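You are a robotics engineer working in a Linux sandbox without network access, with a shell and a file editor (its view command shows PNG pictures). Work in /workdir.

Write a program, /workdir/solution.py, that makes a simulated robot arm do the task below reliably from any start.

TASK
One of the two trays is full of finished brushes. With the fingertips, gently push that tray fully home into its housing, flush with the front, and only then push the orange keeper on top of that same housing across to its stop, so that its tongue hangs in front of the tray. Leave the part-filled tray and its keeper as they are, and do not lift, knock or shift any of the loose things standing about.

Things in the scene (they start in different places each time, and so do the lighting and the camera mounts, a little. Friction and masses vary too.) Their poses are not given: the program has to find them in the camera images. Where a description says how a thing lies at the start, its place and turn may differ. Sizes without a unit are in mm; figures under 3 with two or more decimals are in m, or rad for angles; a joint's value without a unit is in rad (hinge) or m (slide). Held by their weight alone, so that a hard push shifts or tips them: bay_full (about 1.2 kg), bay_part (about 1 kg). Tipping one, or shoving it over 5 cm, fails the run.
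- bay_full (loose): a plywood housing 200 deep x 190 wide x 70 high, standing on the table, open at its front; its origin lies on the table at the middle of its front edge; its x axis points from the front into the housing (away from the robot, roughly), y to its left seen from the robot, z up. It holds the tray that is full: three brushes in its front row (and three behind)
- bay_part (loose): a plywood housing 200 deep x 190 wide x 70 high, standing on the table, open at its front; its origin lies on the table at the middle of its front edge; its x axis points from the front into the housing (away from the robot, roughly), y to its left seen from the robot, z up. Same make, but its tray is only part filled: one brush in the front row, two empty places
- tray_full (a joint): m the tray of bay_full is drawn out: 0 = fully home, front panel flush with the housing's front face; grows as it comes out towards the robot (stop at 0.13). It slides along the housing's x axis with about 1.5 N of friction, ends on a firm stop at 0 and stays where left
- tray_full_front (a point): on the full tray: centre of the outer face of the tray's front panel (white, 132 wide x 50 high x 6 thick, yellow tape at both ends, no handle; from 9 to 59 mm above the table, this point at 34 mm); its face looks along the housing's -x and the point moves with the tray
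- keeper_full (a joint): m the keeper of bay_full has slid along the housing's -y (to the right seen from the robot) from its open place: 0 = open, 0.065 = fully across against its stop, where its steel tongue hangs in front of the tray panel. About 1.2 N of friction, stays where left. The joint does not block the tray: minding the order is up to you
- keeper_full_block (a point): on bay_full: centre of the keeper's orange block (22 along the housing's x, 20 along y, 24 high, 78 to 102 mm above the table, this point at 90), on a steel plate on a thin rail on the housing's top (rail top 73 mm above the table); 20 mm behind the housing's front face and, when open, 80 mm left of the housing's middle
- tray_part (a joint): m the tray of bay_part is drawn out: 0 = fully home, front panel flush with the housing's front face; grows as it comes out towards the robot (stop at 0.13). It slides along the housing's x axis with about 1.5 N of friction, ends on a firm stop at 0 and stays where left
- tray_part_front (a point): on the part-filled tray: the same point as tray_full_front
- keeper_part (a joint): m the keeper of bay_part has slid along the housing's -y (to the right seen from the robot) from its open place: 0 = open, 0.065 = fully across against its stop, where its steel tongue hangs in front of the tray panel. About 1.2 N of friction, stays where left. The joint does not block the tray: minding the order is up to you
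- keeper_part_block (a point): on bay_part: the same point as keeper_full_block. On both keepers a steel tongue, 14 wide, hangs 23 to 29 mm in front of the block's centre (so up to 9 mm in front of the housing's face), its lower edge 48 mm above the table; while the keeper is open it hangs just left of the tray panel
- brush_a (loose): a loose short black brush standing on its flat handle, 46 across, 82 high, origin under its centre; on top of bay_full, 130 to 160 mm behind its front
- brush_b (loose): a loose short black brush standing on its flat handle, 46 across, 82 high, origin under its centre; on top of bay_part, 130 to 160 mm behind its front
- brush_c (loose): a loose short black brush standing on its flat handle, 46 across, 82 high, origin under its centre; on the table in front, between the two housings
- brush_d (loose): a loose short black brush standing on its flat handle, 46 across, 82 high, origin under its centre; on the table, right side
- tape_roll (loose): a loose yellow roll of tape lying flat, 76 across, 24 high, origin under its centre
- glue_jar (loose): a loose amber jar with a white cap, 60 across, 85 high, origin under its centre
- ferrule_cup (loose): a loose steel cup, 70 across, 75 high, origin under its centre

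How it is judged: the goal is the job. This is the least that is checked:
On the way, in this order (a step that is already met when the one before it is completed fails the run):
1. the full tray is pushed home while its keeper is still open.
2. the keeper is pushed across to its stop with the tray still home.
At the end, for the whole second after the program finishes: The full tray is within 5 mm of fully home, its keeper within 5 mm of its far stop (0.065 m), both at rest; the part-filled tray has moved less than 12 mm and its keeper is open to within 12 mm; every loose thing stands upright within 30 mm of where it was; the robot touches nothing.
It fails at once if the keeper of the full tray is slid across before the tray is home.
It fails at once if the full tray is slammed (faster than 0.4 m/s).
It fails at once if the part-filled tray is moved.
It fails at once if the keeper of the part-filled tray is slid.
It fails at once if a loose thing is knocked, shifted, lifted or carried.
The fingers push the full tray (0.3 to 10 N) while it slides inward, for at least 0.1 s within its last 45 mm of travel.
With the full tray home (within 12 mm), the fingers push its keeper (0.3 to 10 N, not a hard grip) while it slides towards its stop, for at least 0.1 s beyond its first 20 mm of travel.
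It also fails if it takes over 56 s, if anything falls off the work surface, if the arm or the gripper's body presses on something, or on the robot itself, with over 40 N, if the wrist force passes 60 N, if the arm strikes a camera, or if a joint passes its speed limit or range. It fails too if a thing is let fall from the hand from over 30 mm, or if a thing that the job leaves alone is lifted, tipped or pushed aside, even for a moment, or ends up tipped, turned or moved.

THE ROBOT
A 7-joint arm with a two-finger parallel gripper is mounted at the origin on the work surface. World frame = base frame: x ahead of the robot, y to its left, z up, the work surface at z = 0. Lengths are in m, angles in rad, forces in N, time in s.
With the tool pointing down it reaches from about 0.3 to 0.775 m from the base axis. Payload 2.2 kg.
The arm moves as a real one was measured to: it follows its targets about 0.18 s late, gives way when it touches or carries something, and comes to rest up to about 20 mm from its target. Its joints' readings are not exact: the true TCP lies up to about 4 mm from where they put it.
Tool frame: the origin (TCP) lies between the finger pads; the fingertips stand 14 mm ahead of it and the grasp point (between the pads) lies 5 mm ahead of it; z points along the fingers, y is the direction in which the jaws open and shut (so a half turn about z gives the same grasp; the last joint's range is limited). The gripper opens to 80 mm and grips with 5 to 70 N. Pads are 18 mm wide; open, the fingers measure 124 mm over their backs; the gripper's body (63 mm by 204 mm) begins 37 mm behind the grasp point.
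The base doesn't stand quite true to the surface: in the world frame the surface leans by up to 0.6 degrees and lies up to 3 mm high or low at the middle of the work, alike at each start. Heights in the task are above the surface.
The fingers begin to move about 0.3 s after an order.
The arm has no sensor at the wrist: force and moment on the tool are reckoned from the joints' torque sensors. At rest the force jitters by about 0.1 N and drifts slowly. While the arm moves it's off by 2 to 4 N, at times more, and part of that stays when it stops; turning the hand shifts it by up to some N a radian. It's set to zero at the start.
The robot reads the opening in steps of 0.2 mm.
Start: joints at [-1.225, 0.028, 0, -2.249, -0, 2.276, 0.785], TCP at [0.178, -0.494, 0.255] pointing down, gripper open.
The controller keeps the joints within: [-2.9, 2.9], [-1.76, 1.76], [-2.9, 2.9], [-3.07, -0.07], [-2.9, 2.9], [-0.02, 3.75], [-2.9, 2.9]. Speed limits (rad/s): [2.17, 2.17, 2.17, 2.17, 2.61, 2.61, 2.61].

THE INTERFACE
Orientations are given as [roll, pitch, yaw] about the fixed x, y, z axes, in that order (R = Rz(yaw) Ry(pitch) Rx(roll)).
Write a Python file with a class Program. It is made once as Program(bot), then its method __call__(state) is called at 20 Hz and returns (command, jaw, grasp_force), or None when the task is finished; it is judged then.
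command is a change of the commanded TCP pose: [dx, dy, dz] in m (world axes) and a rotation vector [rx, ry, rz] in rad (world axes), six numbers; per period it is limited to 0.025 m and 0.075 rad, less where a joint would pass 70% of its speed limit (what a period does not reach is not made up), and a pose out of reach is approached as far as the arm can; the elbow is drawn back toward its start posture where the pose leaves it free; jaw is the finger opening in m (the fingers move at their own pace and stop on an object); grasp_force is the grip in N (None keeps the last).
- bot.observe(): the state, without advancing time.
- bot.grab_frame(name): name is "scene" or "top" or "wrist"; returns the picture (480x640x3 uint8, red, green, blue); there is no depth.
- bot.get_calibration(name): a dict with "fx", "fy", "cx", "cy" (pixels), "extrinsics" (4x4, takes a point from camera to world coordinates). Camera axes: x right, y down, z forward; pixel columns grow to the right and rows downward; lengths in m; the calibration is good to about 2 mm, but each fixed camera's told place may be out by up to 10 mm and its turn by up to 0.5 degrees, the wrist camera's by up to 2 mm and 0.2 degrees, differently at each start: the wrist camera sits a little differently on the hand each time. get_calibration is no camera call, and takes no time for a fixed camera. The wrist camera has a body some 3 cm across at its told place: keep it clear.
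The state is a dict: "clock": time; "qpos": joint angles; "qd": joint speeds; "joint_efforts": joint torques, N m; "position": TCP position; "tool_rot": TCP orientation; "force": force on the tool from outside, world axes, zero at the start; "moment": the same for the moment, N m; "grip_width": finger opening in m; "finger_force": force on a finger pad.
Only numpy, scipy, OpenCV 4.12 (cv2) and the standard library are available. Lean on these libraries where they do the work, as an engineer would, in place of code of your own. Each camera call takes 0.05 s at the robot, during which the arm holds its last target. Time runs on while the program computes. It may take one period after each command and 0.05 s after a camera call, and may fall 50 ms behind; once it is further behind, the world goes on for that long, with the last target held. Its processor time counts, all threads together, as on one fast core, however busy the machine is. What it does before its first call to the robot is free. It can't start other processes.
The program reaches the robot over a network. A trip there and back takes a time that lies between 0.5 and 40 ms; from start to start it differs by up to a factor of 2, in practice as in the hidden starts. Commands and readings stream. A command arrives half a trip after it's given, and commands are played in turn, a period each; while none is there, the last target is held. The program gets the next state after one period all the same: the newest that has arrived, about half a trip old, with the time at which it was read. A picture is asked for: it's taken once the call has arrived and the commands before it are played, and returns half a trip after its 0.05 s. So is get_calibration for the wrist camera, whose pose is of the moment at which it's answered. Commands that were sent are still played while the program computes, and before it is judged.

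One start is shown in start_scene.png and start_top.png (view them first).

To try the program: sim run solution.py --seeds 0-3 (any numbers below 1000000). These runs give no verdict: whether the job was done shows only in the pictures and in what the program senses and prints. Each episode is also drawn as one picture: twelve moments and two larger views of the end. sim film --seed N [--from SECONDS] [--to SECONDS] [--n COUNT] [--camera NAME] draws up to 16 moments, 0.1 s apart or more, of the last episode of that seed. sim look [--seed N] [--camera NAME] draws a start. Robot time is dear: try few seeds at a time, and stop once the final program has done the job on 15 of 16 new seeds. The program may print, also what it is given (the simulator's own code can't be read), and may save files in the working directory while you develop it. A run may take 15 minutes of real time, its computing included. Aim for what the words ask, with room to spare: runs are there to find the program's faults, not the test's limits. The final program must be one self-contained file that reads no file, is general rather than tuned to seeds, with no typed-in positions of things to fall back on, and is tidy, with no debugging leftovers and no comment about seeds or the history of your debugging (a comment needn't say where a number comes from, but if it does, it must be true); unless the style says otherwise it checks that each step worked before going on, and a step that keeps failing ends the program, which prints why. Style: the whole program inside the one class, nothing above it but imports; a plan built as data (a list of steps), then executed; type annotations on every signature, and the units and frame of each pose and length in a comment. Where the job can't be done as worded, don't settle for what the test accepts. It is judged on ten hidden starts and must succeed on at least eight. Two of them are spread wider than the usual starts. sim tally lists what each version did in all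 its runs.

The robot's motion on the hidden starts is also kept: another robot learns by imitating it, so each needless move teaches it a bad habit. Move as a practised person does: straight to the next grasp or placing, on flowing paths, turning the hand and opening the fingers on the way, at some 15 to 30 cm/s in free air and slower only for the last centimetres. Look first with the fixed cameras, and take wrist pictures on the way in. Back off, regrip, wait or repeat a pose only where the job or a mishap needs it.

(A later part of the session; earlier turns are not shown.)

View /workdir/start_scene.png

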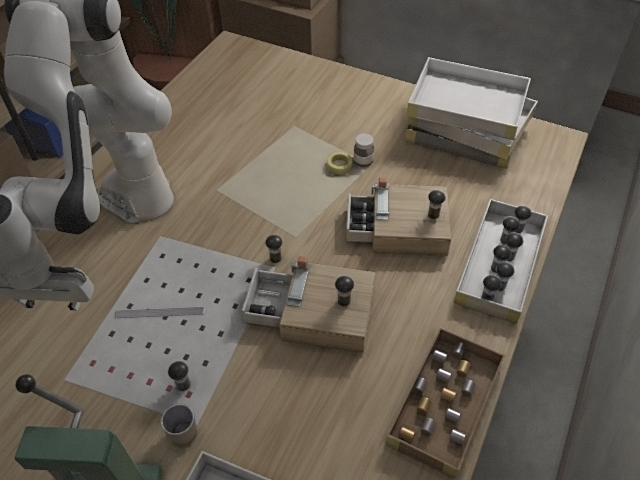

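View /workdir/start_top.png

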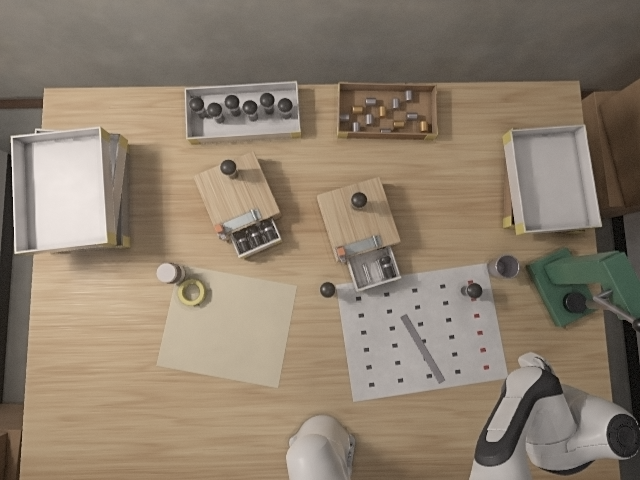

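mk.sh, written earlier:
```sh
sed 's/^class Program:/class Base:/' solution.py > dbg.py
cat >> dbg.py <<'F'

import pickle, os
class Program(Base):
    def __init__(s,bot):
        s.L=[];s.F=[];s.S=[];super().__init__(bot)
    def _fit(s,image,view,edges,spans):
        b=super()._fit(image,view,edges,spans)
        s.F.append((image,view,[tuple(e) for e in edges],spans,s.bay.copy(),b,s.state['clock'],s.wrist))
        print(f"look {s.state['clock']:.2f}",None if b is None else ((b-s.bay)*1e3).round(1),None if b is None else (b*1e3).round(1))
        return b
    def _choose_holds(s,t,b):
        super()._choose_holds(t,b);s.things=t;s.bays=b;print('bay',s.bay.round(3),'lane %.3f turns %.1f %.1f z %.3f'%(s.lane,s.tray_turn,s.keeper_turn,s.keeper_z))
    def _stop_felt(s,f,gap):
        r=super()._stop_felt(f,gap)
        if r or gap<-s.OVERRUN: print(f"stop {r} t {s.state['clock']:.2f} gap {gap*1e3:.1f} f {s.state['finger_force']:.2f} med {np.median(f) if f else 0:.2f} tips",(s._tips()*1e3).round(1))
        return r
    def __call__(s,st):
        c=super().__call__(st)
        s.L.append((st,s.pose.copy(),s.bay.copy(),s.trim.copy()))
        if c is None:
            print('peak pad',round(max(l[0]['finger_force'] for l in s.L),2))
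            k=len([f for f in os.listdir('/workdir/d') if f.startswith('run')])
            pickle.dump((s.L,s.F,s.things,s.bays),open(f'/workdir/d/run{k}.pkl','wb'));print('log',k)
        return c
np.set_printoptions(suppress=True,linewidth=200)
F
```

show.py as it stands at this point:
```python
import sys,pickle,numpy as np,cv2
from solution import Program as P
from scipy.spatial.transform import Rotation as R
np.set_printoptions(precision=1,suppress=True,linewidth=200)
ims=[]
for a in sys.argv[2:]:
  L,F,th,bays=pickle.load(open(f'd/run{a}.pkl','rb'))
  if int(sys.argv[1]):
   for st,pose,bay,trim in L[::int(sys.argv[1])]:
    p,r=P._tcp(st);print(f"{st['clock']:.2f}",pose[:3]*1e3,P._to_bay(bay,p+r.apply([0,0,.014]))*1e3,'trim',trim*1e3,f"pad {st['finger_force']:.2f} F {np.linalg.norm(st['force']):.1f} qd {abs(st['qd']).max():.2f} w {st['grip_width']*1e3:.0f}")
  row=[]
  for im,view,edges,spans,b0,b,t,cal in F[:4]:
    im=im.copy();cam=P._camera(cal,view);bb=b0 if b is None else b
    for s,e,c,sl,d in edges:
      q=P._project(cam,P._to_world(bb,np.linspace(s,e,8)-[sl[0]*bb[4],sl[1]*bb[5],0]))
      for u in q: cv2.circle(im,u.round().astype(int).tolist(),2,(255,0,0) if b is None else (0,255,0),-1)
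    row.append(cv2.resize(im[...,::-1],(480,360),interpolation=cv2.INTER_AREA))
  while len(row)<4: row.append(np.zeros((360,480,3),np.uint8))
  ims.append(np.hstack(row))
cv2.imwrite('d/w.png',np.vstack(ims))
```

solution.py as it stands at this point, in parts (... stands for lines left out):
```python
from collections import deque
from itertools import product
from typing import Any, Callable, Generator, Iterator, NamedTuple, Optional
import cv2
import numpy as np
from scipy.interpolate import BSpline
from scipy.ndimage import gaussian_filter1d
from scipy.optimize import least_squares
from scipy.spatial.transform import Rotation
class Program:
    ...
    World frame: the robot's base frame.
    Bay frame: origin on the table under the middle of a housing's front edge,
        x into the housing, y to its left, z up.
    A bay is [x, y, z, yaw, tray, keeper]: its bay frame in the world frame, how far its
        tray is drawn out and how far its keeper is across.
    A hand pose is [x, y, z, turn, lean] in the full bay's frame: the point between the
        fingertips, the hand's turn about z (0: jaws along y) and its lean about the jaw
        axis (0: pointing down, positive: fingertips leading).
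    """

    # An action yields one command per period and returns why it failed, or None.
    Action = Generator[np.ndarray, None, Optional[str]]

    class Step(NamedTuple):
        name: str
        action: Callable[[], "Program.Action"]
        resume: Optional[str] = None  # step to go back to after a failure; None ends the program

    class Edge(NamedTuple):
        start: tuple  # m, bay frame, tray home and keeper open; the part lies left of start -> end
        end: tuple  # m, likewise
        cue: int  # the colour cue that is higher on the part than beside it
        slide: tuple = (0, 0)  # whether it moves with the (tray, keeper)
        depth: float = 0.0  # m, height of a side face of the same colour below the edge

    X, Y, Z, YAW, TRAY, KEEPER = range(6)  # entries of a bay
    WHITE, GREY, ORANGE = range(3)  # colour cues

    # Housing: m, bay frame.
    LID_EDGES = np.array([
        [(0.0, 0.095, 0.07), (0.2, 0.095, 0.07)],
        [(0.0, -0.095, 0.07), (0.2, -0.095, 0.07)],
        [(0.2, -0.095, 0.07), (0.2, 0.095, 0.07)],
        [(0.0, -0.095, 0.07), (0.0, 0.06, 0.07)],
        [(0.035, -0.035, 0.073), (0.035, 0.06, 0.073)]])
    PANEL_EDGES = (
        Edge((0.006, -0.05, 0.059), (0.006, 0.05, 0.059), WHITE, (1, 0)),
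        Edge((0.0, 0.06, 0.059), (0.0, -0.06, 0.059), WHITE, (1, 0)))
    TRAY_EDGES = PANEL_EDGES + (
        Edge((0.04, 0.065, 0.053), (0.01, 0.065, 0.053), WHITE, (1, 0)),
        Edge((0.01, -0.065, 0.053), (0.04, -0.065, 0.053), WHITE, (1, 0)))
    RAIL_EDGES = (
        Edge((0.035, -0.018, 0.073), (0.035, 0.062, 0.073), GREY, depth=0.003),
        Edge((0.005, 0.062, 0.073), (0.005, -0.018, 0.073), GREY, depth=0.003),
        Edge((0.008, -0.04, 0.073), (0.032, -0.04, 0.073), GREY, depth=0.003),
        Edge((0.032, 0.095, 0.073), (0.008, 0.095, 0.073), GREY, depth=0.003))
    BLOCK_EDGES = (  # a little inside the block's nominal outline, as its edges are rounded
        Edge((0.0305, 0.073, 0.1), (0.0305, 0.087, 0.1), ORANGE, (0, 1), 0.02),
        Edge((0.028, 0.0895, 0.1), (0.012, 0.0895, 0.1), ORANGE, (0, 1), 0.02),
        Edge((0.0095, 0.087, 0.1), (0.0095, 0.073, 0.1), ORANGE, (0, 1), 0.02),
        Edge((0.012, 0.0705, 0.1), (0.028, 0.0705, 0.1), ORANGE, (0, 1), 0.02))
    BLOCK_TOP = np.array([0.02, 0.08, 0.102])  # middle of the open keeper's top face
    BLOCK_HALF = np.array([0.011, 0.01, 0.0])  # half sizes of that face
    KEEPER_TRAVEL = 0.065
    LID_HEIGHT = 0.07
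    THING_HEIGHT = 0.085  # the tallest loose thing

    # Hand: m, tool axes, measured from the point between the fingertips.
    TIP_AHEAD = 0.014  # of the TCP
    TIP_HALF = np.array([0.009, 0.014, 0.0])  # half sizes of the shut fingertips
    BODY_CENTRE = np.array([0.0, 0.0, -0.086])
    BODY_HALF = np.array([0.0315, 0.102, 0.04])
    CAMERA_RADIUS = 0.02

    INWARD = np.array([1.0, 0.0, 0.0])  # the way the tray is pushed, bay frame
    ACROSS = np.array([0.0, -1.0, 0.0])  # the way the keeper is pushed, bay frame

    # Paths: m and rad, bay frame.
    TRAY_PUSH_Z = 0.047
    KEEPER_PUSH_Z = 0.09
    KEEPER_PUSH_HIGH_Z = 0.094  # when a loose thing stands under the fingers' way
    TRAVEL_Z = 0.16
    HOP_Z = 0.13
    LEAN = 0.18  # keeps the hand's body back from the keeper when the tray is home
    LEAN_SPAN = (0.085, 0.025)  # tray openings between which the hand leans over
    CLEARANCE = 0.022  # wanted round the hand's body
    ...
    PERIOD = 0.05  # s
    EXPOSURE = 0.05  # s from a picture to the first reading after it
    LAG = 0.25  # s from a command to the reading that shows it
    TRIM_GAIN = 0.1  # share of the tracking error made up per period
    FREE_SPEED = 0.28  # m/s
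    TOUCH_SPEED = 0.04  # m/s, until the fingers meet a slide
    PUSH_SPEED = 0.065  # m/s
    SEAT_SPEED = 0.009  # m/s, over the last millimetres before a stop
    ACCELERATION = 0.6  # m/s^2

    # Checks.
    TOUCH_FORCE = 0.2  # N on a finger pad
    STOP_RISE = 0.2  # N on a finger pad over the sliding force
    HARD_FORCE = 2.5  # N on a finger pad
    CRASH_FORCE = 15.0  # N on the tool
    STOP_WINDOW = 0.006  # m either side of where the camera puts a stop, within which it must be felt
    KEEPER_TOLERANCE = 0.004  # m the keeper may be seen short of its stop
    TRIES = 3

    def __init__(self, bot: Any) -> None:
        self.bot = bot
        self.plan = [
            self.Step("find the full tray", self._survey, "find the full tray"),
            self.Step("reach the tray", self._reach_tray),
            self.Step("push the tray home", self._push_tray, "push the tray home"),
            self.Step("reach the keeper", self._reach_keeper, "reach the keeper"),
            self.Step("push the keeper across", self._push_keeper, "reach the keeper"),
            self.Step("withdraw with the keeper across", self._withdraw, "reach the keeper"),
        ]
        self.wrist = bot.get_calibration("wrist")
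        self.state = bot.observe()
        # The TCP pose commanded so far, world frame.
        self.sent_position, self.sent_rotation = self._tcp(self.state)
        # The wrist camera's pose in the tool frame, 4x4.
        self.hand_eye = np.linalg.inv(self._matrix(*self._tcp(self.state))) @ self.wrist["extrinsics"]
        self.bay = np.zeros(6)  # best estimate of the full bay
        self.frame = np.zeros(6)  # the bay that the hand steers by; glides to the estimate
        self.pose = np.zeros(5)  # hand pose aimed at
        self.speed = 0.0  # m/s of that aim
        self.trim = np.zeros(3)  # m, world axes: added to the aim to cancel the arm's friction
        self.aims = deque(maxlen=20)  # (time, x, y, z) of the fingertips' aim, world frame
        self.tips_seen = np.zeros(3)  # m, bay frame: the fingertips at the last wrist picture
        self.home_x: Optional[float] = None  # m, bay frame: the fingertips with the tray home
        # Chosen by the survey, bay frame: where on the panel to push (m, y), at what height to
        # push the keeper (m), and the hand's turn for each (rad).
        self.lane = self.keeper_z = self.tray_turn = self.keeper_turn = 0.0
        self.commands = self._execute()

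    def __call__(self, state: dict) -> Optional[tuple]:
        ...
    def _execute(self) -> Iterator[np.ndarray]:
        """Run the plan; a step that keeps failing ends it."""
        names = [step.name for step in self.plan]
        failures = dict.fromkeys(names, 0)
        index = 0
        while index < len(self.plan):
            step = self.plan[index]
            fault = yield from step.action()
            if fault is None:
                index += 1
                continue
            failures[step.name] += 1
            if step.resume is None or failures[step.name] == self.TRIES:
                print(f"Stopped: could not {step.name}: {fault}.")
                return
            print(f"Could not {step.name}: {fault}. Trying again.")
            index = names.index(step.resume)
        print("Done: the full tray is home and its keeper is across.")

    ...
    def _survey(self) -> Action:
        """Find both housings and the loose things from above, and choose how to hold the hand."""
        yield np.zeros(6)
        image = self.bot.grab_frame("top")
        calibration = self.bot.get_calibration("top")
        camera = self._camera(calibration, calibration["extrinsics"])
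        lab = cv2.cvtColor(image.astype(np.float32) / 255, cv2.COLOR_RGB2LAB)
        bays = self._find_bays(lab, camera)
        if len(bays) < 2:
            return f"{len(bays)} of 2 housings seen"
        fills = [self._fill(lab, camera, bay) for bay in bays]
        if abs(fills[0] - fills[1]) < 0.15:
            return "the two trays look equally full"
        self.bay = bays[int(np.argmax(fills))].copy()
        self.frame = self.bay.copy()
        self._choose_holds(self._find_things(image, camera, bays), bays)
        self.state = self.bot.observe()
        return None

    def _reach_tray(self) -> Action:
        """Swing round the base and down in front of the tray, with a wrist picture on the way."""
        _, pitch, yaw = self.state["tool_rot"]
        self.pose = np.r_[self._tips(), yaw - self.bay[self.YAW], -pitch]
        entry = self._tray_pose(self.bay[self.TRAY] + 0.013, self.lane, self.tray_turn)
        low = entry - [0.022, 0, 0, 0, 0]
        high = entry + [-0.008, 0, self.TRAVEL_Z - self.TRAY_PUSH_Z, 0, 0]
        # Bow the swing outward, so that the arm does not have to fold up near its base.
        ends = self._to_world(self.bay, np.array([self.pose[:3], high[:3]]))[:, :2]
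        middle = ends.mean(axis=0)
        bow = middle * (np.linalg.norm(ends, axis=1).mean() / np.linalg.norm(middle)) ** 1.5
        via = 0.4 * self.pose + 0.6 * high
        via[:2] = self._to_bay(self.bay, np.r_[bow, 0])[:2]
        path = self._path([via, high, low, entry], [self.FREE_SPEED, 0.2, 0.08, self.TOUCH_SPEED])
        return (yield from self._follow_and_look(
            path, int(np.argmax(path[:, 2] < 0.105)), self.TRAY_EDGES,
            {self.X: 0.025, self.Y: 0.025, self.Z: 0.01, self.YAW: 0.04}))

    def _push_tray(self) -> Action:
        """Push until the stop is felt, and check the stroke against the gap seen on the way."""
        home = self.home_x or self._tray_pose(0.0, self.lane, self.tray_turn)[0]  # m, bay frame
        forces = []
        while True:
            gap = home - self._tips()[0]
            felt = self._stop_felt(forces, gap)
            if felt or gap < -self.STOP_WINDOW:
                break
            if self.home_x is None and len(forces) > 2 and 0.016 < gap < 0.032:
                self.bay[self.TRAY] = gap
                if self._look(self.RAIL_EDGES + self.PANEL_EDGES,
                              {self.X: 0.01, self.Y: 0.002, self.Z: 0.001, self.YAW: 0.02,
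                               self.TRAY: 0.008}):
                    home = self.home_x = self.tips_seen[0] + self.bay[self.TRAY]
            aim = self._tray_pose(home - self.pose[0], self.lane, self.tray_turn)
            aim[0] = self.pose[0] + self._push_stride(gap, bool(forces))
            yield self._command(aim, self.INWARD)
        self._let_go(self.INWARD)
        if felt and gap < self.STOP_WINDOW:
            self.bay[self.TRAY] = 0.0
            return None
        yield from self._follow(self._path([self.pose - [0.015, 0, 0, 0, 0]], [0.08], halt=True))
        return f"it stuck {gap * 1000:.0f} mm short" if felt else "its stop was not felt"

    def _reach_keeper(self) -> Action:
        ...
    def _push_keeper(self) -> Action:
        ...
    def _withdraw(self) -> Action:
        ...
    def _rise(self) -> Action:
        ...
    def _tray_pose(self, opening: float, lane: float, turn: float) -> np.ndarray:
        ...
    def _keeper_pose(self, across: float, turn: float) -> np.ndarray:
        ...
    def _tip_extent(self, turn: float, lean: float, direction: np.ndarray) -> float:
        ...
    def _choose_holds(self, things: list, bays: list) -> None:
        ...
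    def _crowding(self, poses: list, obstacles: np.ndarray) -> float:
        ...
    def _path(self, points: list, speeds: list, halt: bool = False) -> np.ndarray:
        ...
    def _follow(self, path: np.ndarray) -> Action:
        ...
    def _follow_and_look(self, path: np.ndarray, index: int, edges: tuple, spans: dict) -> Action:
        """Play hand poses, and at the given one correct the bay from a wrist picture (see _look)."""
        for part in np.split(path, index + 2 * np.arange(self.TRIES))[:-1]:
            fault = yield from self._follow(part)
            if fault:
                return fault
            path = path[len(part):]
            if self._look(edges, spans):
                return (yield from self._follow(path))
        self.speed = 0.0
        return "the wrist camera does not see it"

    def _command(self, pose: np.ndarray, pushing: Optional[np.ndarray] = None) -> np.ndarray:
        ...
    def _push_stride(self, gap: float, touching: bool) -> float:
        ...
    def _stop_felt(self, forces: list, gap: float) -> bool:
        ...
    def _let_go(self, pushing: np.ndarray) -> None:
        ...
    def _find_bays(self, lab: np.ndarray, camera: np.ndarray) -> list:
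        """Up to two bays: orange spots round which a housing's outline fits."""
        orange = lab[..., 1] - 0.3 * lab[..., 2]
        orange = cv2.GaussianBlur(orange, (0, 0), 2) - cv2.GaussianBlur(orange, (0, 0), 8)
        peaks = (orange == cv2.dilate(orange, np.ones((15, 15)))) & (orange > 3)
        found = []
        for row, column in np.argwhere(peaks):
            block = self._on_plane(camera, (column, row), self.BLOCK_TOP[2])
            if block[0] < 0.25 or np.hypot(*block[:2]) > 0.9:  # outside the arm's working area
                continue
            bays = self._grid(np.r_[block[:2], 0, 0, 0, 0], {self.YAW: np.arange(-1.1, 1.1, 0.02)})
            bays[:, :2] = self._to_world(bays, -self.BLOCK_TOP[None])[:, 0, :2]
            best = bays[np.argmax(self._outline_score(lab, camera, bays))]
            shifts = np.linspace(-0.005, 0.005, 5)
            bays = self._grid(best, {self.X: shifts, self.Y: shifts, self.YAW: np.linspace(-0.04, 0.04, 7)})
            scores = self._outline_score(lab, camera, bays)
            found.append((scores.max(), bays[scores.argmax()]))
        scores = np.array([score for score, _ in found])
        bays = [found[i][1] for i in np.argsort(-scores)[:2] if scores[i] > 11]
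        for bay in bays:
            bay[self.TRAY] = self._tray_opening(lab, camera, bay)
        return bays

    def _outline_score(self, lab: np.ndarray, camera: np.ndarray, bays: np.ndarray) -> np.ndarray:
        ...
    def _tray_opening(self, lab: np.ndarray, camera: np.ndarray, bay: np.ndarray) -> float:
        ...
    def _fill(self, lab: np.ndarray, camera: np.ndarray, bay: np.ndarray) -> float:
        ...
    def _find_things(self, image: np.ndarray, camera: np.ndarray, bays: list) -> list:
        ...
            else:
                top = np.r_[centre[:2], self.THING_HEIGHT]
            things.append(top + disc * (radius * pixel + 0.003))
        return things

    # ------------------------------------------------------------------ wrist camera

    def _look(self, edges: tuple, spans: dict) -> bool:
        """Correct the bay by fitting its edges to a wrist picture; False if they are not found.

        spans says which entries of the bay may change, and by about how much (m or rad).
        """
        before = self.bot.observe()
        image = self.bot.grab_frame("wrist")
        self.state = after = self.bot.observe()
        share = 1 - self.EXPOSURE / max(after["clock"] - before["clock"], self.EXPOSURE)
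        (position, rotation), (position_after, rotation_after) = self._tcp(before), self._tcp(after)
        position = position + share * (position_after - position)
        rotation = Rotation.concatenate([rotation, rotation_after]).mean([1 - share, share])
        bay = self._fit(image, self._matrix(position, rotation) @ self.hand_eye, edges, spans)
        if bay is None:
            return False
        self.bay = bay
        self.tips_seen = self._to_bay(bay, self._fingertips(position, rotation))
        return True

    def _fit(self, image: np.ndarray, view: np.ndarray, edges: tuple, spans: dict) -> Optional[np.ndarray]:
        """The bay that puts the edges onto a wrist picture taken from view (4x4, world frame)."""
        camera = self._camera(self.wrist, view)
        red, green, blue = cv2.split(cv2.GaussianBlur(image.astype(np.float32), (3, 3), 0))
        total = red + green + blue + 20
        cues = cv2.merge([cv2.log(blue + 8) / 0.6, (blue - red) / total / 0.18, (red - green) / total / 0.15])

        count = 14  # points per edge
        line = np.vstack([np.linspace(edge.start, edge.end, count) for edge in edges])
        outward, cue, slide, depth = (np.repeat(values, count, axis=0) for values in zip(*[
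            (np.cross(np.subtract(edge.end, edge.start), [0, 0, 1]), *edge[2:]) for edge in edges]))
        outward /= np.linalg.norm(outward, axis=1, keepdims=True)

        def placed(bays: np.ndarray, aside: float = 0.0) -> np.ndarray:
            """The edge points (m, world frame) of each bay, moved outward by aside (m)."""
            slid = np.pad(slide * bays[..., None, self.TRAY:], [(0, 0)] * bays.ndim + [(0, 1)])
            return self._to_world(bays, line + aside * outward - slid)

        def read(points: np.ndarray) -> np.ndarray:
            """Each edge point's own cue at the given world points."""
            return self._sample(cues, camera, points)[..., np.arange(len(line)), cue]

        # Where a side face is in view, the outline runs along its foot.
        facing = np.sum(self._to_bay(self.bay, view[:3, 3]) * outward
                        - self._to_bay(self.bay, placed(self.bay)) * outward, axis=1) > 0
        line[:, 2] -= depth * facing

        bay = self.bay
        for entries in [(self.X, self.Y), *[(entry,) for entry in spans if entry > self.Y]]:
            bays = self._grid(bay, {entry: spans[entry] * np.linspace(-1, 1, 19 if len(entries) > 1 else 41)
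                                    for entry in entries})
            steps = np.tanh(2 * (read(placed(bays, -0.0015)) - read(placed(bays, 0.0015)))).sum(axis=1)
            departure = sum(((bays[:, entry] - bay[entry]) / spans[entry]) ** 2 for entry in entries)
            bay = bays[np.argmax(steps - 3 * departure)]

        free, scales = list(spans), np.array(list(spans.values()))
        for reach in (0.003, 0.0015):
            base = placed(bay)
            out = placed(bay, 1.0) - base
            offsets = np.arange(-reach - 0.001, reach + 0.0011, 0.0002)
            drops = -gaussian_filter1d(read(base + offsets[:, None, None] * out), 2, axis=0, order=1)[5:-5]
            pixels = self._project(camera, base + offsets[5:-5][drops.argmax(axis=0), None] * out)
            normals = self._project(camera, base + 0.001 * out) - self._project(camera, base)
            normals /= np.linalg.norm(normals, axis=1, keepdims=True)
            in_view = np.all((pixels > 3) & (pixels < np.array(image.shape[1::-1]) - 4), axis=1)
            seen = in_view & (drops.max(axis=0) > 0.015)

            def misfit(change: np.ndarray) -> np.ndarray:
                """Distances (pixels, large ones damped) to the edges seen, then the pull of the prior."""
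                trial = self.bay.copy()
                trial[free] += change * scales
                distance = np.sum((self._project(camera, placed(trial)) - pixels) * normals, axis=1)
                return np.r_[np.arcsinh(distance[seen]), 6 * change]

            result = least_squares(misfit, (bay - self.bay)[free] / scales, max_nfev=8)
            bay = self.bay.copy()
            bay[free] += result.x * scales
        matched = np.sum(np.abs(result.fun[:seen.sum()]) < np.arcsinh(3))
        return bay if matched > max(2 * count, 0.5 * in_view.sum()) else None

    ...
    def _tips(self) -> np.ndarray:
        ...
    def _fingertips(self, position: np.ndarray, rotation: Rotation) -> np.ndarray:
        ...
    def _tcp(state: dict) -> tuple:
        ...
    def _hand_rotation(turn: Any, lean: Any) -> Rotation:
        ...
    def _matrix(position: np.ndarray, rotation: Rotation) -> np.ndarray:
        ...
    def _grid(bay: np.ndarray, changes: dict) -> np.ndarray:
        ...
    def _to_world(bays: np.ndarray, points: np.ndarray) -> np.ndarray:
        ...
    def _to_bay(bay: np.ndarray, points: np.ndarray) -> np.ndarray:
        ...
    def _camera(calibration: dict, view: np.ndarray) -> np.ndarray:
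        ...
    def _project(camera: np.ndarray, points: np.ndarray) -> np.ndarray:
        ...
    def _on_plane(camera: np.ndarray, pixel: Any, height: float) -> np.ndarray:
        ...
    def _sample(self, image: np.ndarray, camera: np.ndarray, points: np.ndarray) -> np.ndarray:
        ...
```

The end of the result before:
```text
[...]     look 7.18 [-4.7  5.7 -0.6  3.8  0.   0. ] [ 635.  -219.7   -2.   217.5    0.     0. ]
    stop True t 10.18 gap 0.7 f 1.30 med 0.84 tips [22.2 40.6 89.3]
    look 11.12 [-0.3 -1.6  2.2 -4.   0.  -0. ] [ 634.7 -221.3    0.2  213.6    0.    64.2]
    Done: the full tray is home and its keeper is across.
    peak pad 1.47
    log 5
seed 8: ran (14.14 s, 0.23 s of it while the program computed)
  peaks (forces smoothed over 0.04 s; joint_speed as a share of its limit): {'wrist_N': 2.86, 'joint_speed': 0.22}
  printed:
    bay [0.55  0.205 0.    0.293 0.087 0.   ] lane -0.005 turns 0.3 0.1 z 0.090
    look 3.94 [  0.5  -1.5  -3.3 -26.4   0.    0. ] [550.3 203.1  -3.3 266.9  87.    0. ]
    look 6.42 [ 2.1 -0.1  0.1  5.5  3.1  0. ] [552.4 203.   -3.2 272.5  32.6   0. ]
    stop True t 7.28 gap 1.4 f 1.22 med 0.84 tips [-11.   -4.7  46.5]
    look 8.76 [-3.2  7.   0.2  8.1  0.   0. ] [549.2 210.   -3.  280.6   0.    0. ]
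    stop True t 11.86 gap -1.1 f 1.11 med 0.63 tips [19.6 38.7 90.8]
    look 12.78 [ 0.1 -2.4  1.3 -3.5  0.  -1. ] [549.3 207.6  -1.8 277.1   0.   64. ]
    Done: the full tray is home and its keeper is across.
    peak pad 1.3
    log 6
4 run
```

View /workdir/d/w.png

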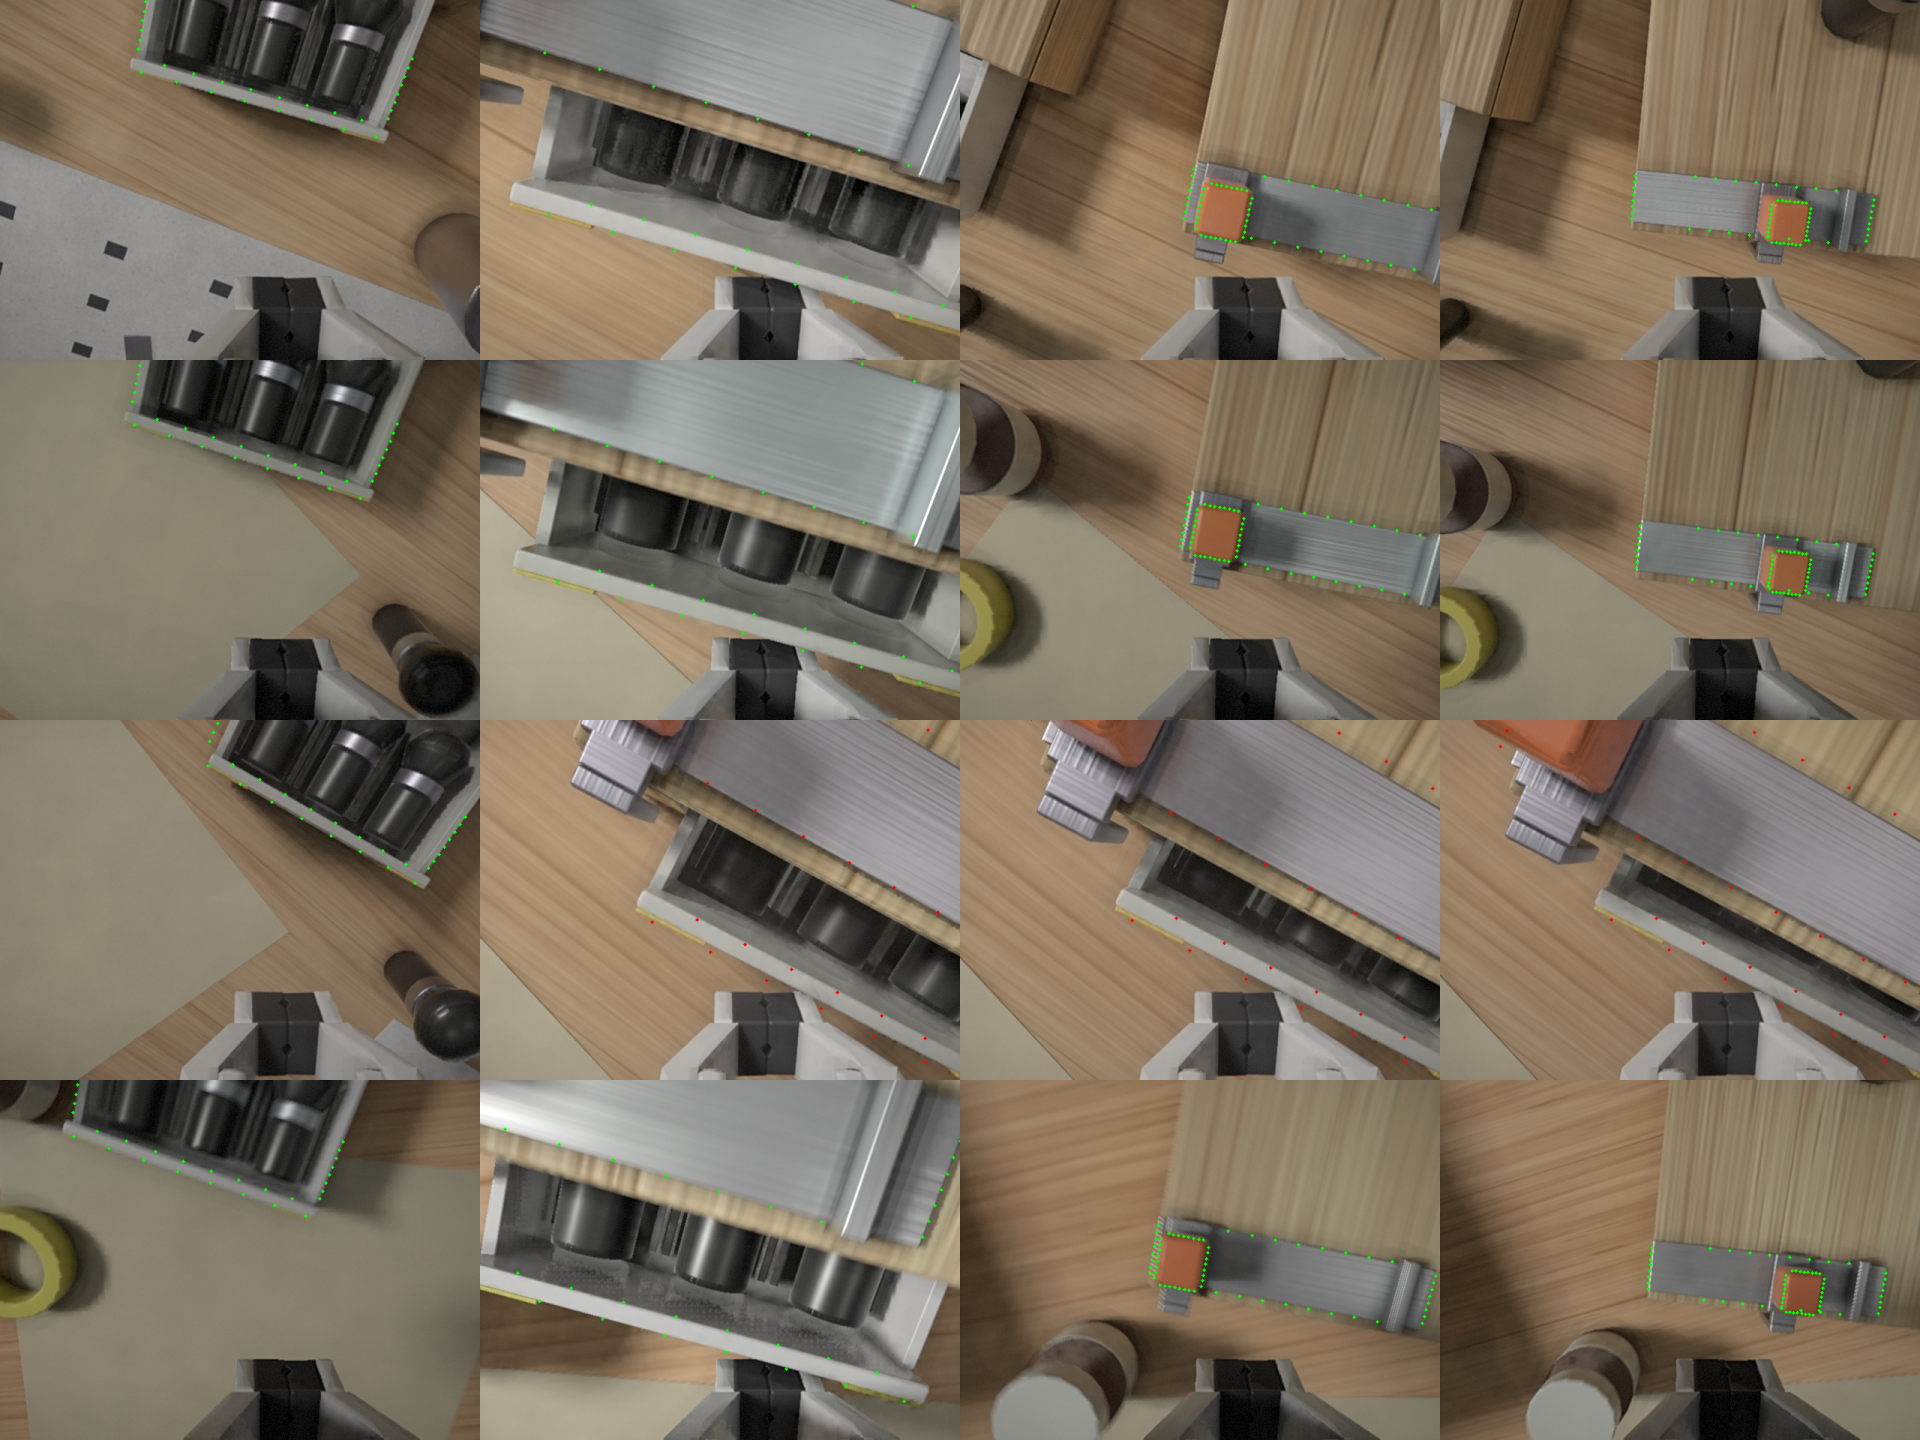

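```bash
cd /workdir; python3 - <<'E'
s=open('solution.py').read()
def r(a,b,n=1):
    global s
    assert s.count(a)==n,(a,s.count(a))
    s=s.replace(a,b)
r("max(2 * count, 0.5 * in_view.sum())","max(1.5 * count, 0.5 * in_view.sum())")
r('''self.Step("reach the tray", self._reach_tray),''','''self.Step("reach the tray", self._reach_tray, "reach the tray"),''')
r('''resume: Optional[str] = None  # step to go back to after a failure; None ends the program''','''resume: str  # the step to go back to after a failure''')
r("if step.resume is None or failures","if failures")
r("""        _, pitch, yaw = self.state["tool_rot"]
        self.pose = np.r_[self._tips(), yaw - self.bay[self.YAW], -pitch]
        entry""","        entry")
r("""        self.state = self.bot.observe()
        return None
""","""        self.state = self.bot.observe()
        _, pitch, yaw = self.state["tool_rot"]
        self.pose = np.r_[self._tips(), yaw - self.bay[self.YAW], -pitch]
        return None
""")
r("""        via = 0.4 * self.pose + 0.6 * high
""","""        via = 0.4 * self.pose + 0.6 * high
        via[2] = max(via[2], self.TRAVEL_Z)
""")
r("path, int(np.argmax(path[:, 2] < 0.105)), self.TRAY_EDGES,","path, self._best_view(path), self.TRAY_EDGES,")
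r('''    def _look(self, edges''','''    def _best_view(self, path: np.ndarray) -> int:
        """How many of these hand poses to play before taking the wrist picture of the tray."""
        corners = np.array([edge.start for edge in self.TRAY_EDGES] + [edge.end for edge in self.TRAY_EDGES])
        corners = corners - self.bay[self.TRAY] * self.INWARD
        last = np.flatnonzero(path[:, 2] > 0.13)[-1]  # any lower, and the correction comes too late
        indices = np.arange(max(last - 8, 0), last + 1)
        margins = []  # pixels from the picture's border
        for pose in path[indices]:
            rotation = self._hand_rotation(pose[3], pose[4])
            view = self._matrix(pose[:3] - rotation.apply([0, 0, self.TIP_AHEAD]), rotation) @ self.hand_eye
            pixels = self._project(self._camera(self.wrist, view), corners)
            margins.append(np.minimum(pixels, [640, 480] - pixels).min(axis=1).clip(max=40).mean())
        # Of views that are nearly as good, the later is the steadier.
        return int(indices[np.argmax(margins + 0.5 * indices)]) + round(self.LAG / self.PERIOD) - 1

    def _look(self, edges''')
open('solution.py','w').write(s)
E
sh mk.sh; cp dbg.py dbg2.py; cat >> dbg2.py <<'E'
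def _x(s):
    f=yield from Base._withdraw(s)
    for i,x in enumerate((-.05,-.066)):
        tgt=np.array([x,-.05,.105,0,.18])
        yield from s._follow(s._path([np.r_[tgt[:2],s.pose[2],tgt[3:]],tgt],[.1,.1],True))
        yield from s._follow(np.tile(tgt,(25,1)))
        im=s.bot.grab_frame('wrist');pickle.dump((im,s.bot.get_calibration('wrist'),s.bay.copy()),open(f'/workdir/d/fl{i}.pkl','wb'))
    return f
Program._withdraw=_x
E
sim run dbg2.py --seeds 4 | grep -v drawn; cat > fl.py <<'E'
import pickle,numpy as np,cv2
from solution import Program as P
p=P.__new__(P);out=[]
for i in (0,1):
    im,cal,b=pickle.load(open(f'd/fl{i}.pkl','rb'));p.bay=b;p.wrist=cal
    b=p._fit(im,cal['extrinsics'],P.RAIL_EDGES+P.BLOCK_EDGES,{0:.008,1:.008,2:.003,3:.02});print(b,p._to_bay(b,cal['extrinsics'][:3,3]))
    xs=np.arange(.015,-.015,-.0001);ys=np.arange(.04,-.1,-.0001)
    g=np.stack([*np.meshgrid(xs,ys,indexing='ij'),np.full((len(xs),len(ys)),.059)],-1)
    r=p._sample(im,p._camera(cal,cal['extrinsics']),p._to_world(b,g)).copy()
    for x in range(-10,11,1): 
        for u in (0,1000): cv2.line(r,(u,150-x*10),(u+(40 if x==0 else 10),150-x*10),(0,255,0))
    out.append(r)
cv2.imwrite('d/c.png',np.vstack(out)[...,::-1])
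E
python3 fl.py; python3 show.py 0 9
```

View /workdir/d/c.png

View /workdir/d/w.png

```text
seed 4: ran (18.36 s, 0.17 s of it while the program computed)
  peaks (forces smoothed over 0.04 s; joint_speed as a share of its limit): {'wrist_N': 3.22, 'joint_speed': 0.26}
  printed:
    bay [0.589 0.131 0.    0.207 0.09  0.   ] lane 0.015 turns 0.5 0.2 z 0.090
    look 3.67 [  7.9  -5.   -4.2 -17.5   0.    0. ] [596.9 126.   -4.2 189.2  90.    0. ]
    look 6.18 [ 0.6 -0.  -0.1 -1.2  1.2  0. ] [597.5 126.   -4.3 188.   30.3   0. ]
    stop True t 7.18 gap 0.9 f 1.31 med 0.86 tips [-13.8  14.9  46.1]
    look 8.55 [-2.1  4.9  0.   5.8  0.   0. ] [595.4 130.9  -4.3 193.8   0.    0. ]
    stop True t 11.40 gap 1.0 f 0.94 med 0.64 tips [20.2 41.5 90.8]
    look 12.32 [ 0.4 -1.5  0.2 -4.1  0.   0.1] [595.8 129.4  -4.1 189.7   0.   64.1]
    Done: the full tray is home and its keeper is across.
    peak pad 1.57
    log 9
1 run
[ 0.59843402  0.12990531 -0.0053009   0.18630356  0.          0.06413346] [-0.00277419 -0.03498238  0.2084816 ]
[ 0.59737983  0.12925695 -0.00512441  0.187577    0.          0.06413346] [-0.01808104 -0.03511325  0.20886727]
```

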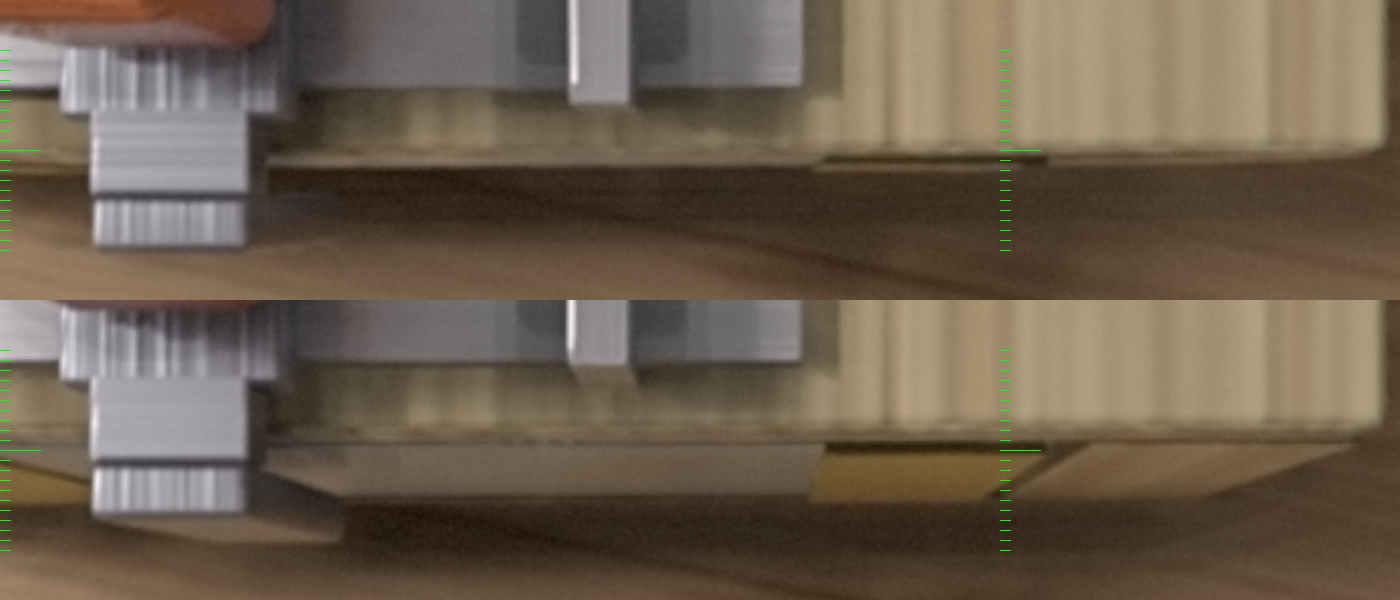

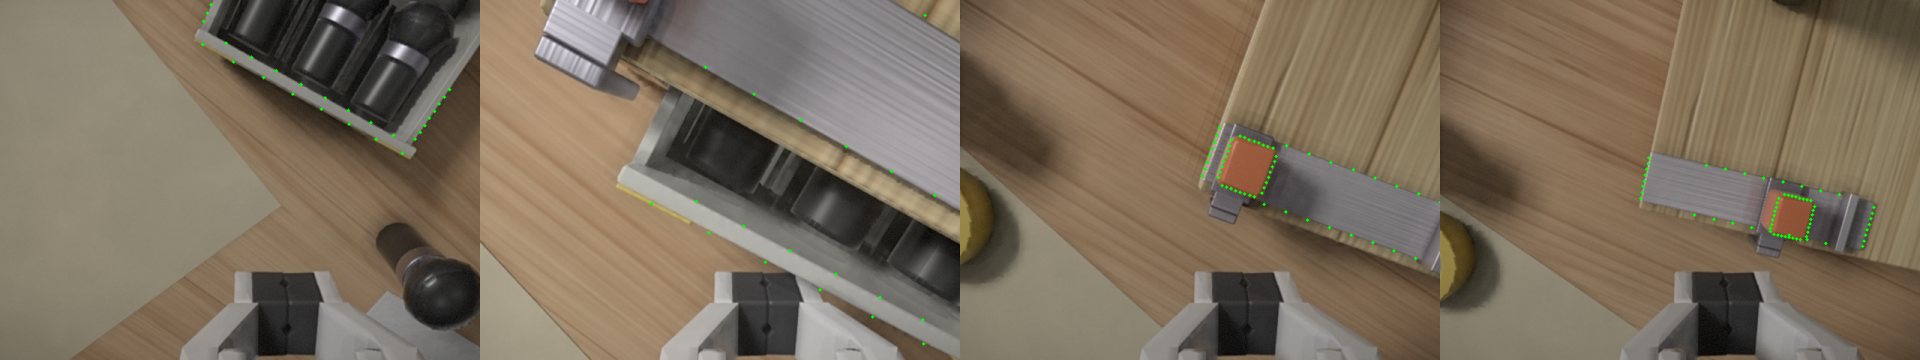

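```bash
cd /workdir; python3 - <<'E'
s=open('solution.py').read()
def r(a,b,n=1):
    global s
    assert s.count(a)==n,(a,s.count(a))
    s=s.replace(a,b)
r("CRASH_FORCE = 15.0","CRASH_FORCE = 20.0")
r("        yield np.zeros(6)\n        image","        yield np.zeros(6)  # hold still for the picture\n        image")
r("""        home = self.home_x or self._tray_pose(0.0, self.lane, self.tray_turn)[0]  # m, bay frame
""","""        home = self.home_x  # m, bay frame
        if home is None:
            home = self._tray_pose(0.0, self.lane, self.tray_turn)[0]
""")
r("""        scores = np.array([score for score, _ in found])
        bays = [found[i][1] for i in np.argsort(-scores)[:2] if scores[i] > 11]
        for bay in bays:
            bay[self.TRAY] = self._tray_opening(lab, camera, bay)
        return bays
""","""        kept = []
        for index in np.argsort([-score for score, _ in found]):
            score, bay = found[index]
            if score > 11 and all(np.linalg.norm(bay[:2] - other[:2]) > 0.12 for other in kept):
                bay[self.TRAY] = self._tray_opening(lab, camera, bay)
                kept.append(bay)
        return kept[:2]
""")
r("""        for part in np.split(path, index + 2 * np.arange(self.TRIES))[:-1]:
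            fault = yield from self._follow(part)
            if fault:
                return fault
            path = path[len(part):]
            if self._look(edges, spans):
                return (yield from self._follow(path))
""","""        for _ in range(self.TRIES):
            fault = yield from self._follow(path[:index])
            if fault:
                return fault
            path, index = path[index:], 2
            if self._look(edges, spans):
                return (yield from self._follow(path))
""")
r("""        outward, cue, slide, depth = (np.repeat(values, count, axis=0) for values in zip(*[
            (np.cross(np.subtract(edge.end, edge.start), [0, 0, 1]), *edge[2:]) for edge in edges]))
        outward /= np.linalg.norm(outward, axis=1, keepdims=True)
""","""        start, end, cue, slide, depth = (np.repeat(field, count, axis=0) for field in zip(*edges))
        outward = np.cross(end - start, [0, 0, 1]) / np.linalg.norm(end - start, axis=1, keepdims=True)
""")
r("""            slid = np.pad(slide * bays[..., None, self.TRAY:], [(0, 0)] * bays.ndim + [(0, 1)])
            return self._to_world(bays, line + aside * outward - slid)
""","""            slid = (slide * bays[..., None, self.TRAY:]) @ [-self.INWARD, self.ACROSS]
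            return self._to_world(bays, line + slid + aside * outward)
""")
r("""        facing = np.sum(self._to_bay(self.bay, view[:3, 3]) * outward
                        - self._to_bay(self.bay, placed(self.bay)) * outward, axis=1) > 0
        line[:, 2] -= depth * facing

""","""        base = placed(self.bay)
        line[:, 2] -= depth * (np.sum((view[:3, 3] - base) * (placed(self.bay, 1.0) - base), axis=1) > 0)

        # Coarse: search the place, then each other entry in turn, for the strongest colour steps.
""")
r("""        free, scales = list""","""        # Fine: find each point's edge within reach (m) along its normal, and fit to those found.
        free, scales = list""")
r("""    INWARD = np.array([1.0, 0.0, 0.0])  # the way the tray is pushed, bay frame
    ACROSS = np.array([0.0, -1.0, 0.0])  # the way the keeper is pushed, bay frame

""","")
r("""    KEEPER_TRAVEL = 0.065
""","""    INWARD = np.array([1.0, 0.0, 0.0])  # the way the tray is pushed
    ACROSS = np.array([0.0, -1.0, 0.0])  # the way the keeper is pushed
    KEEPER_TRAVEL = 0.065
""")
r("""    LID_EDGES = np.array([
""","""    LID_EDGES = np.array([  # left, right, back, front, and the back of the rail
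""")
r("""        axis (0: pointing down, positive: fingertips leading).
""","""        axis (0: pointing down, positive: fingertips leading). Offsets added to a hand pose
        are in the same units and frame.
    A camera is a 3x4 projection from the world frame to pixels.
""")
open('solution.py','w').write(s)
E
cat > clr.py <<'E'
import sys,pickle,numpy as np
from solution import Program as P
from scipy.spatial.transform import Rotation as R
sq=np.array([(x,y,0) for x in(-1,0,1) for y in(-1,0,1)])
for a in sys.argv[1:]:
    L,F,th,bays=pickle.load(open(f'd/run{a}.pkl','rb'));b0=L[2][2];out={}
    full=min(bays,key=lambda b:np.linalg.norm(b[:2]-b0[:2]));other=max(bays,key=lambda b:np.linalg.norm(b[:2]-b0[:2]))
    G={'things':P._to_bay(b0,np.vstack(th)),'other':P._to_bay(b0,P._to_world(other,P.BLOCK_TOP+sq*P.BLOCK_HALF)),'own':P.BLOCK_TOP+sq*P.BLOCK_HALF}
    for st,pose,bay,trim in L[2:]:
        p,r=P._tcp(st);t=P._to_bay(bay,p+r.apply([0,0,.014]));M=(R.from_euler('z',-bay[3])*r).as_matrix()
        for n,g in G.items():
            l=(g-t)@M;d=lambda c,h:np.linalg.norm(np.maximum(abs(l-c)-h,0),axis=1).min()*1e3
            out[n+'_body']=min(out.get(n+'_body',999),d(P.BODY_CENTRE,P.BODY_HALF),np.linalg.norm(l-[.067,-.0136,-.092],axis=1).min()*1e3-20)
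            if n!='own' or (t[2]>.102 and bay[5]==0): out[n+'_fing']=min(out.get(n+'_fing',999),d([0,0,-.023],[.01,.016,.023]))
    q=np.array([l[0]['qpos'] for l in L])
    print(a,{k:round(float(v)) for k,v in out.items()},'F',round(max(np.linalg.norm(l[0]['force']) for l in L),1),'q4',q[:,3].min().round(2),'q6',q[:,5].max().round(2),'trim',(np.abs([l[3] for l in L]).max(0)*1e3).round())
E
python3 clr.py 0 3 5 6 7 8 9; python3 cal.py 5 | cut -c1-60; awk 'length>115' solution.py; sh mk.sh; sim run dbg.py --seeds 100-103 | grep -v drawn; python3 clr.py 10 11 12 13
```

```text
0 {'things_body': 34, 'things_fing': 74, 'other_body': 156, 'other_fing': 171, 'own_body': 16, 'own_fing': 9} F 6.3 q4 -2.42 q6 2.84 trim [10.  3.  8.]
3 {'things_body': 32, 'things_fing': 81, 'other_body': 105, 'other_fing': 76, 'own_body': 17, 'own_fing': 4} F 14.3 q4 -2.54 q6 2.97 trim [8. 6. 8.]
5 {'things_body': 32, 'things_fing': 86, 'other_body': 152, 'other_fing': 217, 'own_body': 20, 'own_fing': 16} F 8.4 q4 -2.25 q6 2.7 trim [10.  9.  6.]
6 {'things_body': 31, 'things_fing': 67, 'other_body': 127, 'other_fing': 131, 'own_body': 18, 'own_fing': 9} F 12.3 q4 -2.56 q6 2.94 trim [10.  5.  7.]
7 {'things_body': 25, 'things_fing': 74, 'other_body': 125, 'other_fing': 136, 'own_body': 23, 'own_fing': 8} F 11.2 q4 -2.52 q6 2.87 trim [10.  4.  7.]
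8 {'things_body': 17, 'things_fing': 55, 'other_body': 122, 'other_fing': 85, 'own_body': 23, 'own_fing': 5} F 5.5 q4 -2.45 q6 2.87 trim [9. 8. 7.]
9 {'things_body': 25, 'things_fing': 65, 'other_body': 125, 'other_fing': 136, 'own_body': 24, 'own_fing': 8} F 10.9 q4 -2.52 q6 2.88 trim [10.  4.  8.]
run 5
tray [ 637.5 -225.5   -1.3  219.2   82.     0. ] [ 0.4  0.9 
mid  [ 639.7 -225.4   -1.4  213.7   34.2    0. ] [-0.1 -0.1 
keep [ 635.  -219.7   -2.   217.5    0.     0. ] [ 0.1 -0.2 
end  [ 634.7 -221.3    0.2  213.6    0.    64.2] [ 0.1 -0.7 
seed 100: ran (13.97 s, 0.15 s of it while the program computed)
  peaks (forces smoothed over 0.04 s; joint_speed as a share of its limit): {'wrist_N': 2.85, 'joint_speed': 0.25}
  printed:
    bay [ 0.609  0.089  0.    -0.333  0.073  0.   ] lane -0.005 turns 0.3 0.1 z 0.090
    look 3.62 [  4.3   7.9  -0.7 -19.8   0.    0. ] [ 613.3   97.2   -0.7 -353.2   73.     0. ]
    look 6.00 [-2.   0.  -0.2 -0.3 -0.9  0. ] [ 611.3   97.2   -0.8 -353.5   30.2    0. ]
    stop True t 7.05 gap 0.6 f 1.21 med 0.81 tips [-10.3  -5.3  46.6]
    look 8.53 [ 3.4  5.9 -0.2  7.6  0.   0. ] [ 614.8  103.1   -1.  -345.9    0.     0. ]
    stop True t 11.73 gap -1.5 f 1.31 med 0.64 tips [18.6 38.3 91.1]
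    look 12.67 [-2.4 -2.1  0.7 -6.1  0.  -1.1] [ 612.4  101.    -0.4 -352.     0.    63.9]
    Done: the full tray is home and its keeper is across.
    peak pad 1.35
    log 13
seed 101: ran (11.91 s, 0.13 s of it while the program computed)
  peaks (forces smoothed over 0.04 s; joint_speed as a share of its limit): {'wrist_N': 3.03, 'joint_speed': 0.39}
  printed:
    bay [ 0.47  -0.251  0.     0.16   0.091  0.   ] lane 0.035 turns 0.5 0.2 z 0.090
    look 1.82 [ -2.6  -5.1  -0.1 -26.8   0.    0. ] [ 467.6 -256.1   -0.1  133.2   91.     0. ]
    look 4.60 None None
    look 4.72 [ 2.8 -0.1 -0.2  1.1  5.   0. ] [ 470.5 -256.1   -0.3  134.3   27.3    0. ]
    stop True t 5.67 gap 1.4 f 1.25 med 0.84 tips [-12.8  35.6  45.6]
    look 6.88 [-2.7  5.  -0.2  1.9  0.   0. ] [ 467.7 -251.1   -0.5  136.3    0.     0. ]
    stop True t 9.68 gap 2.4 f 1.23 med 0.74 tips [22.5 42.9 90. ]
    look 10.60 [-0.6 -0.1  1.1 -3.8  0.   1.7] [ 467.2 -251.2    0.6  132.4    0.    64.3]
    Done: the full tray is home and its keeper is across.
    peak pad 1.36
    log 11
seed 102: ran (14.5 s, 0.18 s of it while the program computed)
  peaks (forces smoothed over 0.04 s; joint_speed as a share of its limit): {'wrist_N': 2.87, 'joint_speed': 0.3}
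  printed:
    bay [ 0.466  0.242  0.    -0.027  0.102  0.   ] lane -0.005 turns 0.3 0.1 z 0.090
    look 4.12 [ -5.6  -8.4  -6.1 -23.5   0.    0. ] [460.1 234.   -6.1 -50.2 102.    0. ]
    look 6.99 [ 0.3 -0.2  0.1 11.2  0.7  0. ] [460.4 233.8  -6.  -39.   32.7   0. ]
    stop True t 7.94 gap 1.3 f 1.29 med 0.84 tips [-12.1  -4.1  46.3]
    look 9.42 [ 0.5  1.2  0.2 11.8  0.   0. ] [460.9 234.9  -5.8 -27.2   0.    0. ]
    stop True t 12.27 gap 0.9 f 1.18 med 0.64 tips [18.5 40.7 90.9]
    look 13.19 [ 0.8 -0.9  1.2 -5.4  0.   0.1] [461.8 234.   -4.6 -32.6   0.   64.1]
    Done: the full tray is home and its keeper is across.
    peak pad 1.29
    log 12
seed 103: ran (11.82 s, 0.2 s of it while the program computed)
  peaks (forces smoothed over 0.04 s; joint_speed as a share of its limit): {'wrist_N': 3.31, 'joint_speed': 0.38}
  printed:
    bay [ 0.533 -0.29   0.     0.333  0.073  0.   ] lane -0.005 turns 0.3 0.1 z 0.090
    look 2.12 [ -2.6 -24.3  -0.4 -18.5   0.    0. ] [ 530.7 -314.5   -0.4  314.8   73.     0. ]
    look 4.40 [  4.8   0.3  -0.1 -10.7   5.5   0. ] [ 535.5 -314.3   -0.5  304.2   36.7    0. ]
    stop True t 5.20 gap 1.0 f 1.50 med 0.85 tips [-11.3  -5.   45.9]
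    look 6.68 [-4.8  4.9 -0.4 -1.7  0.   0. ] [ 530.7 -309.4   -0.8  302.5    0.     0. ]
    stop True t 9.58 gap 1.1 f 1.13 med 0.85 tips [22.3 40.9 90.1]
    look 10.52 [-0.3 -2.   1.  -0.9  0.  -0.1] [ 530.3 -311.4    0.2  301.6    0.    63.7]
    Done: the full tray is home and its keeper is across.
    peak pad 1.67
    log 10
4 run
10 {'things_body': 7, 'things_fing': 11, 'other_body': 381, 'other_fing': 446, 'own_body': 20, 'own_fing': 16} F 7.8 q4 -2.34 q6 2.78 trim [9. 9. 7.]
11 {'things_body': 17, 'things_fing': 81, 'other_body': 220, 'other_fing': 277, 'own_body': 14, 'own_fing': 15} F 9.8 q4 -2.73 q6 2.9 trim [ 9. 10.  7.]
12 {'things_body': 23, 'things_fing': 23, 'other_body': 145, 'other_fing': 124, 'own_body': 19, 'own_fing': 5} F 5.1 q4 -2.75 q6 3.06 trim [9. 7. 8.]
13 {'things_body': 26, 'things_fing': 86, 'other_body': 162, 'other_fing': 150, 'own_body': 18, 'own_fing': 4} F 8.1 q4 -2.36 q6 2.87 trim [10.  6.  8.]
```

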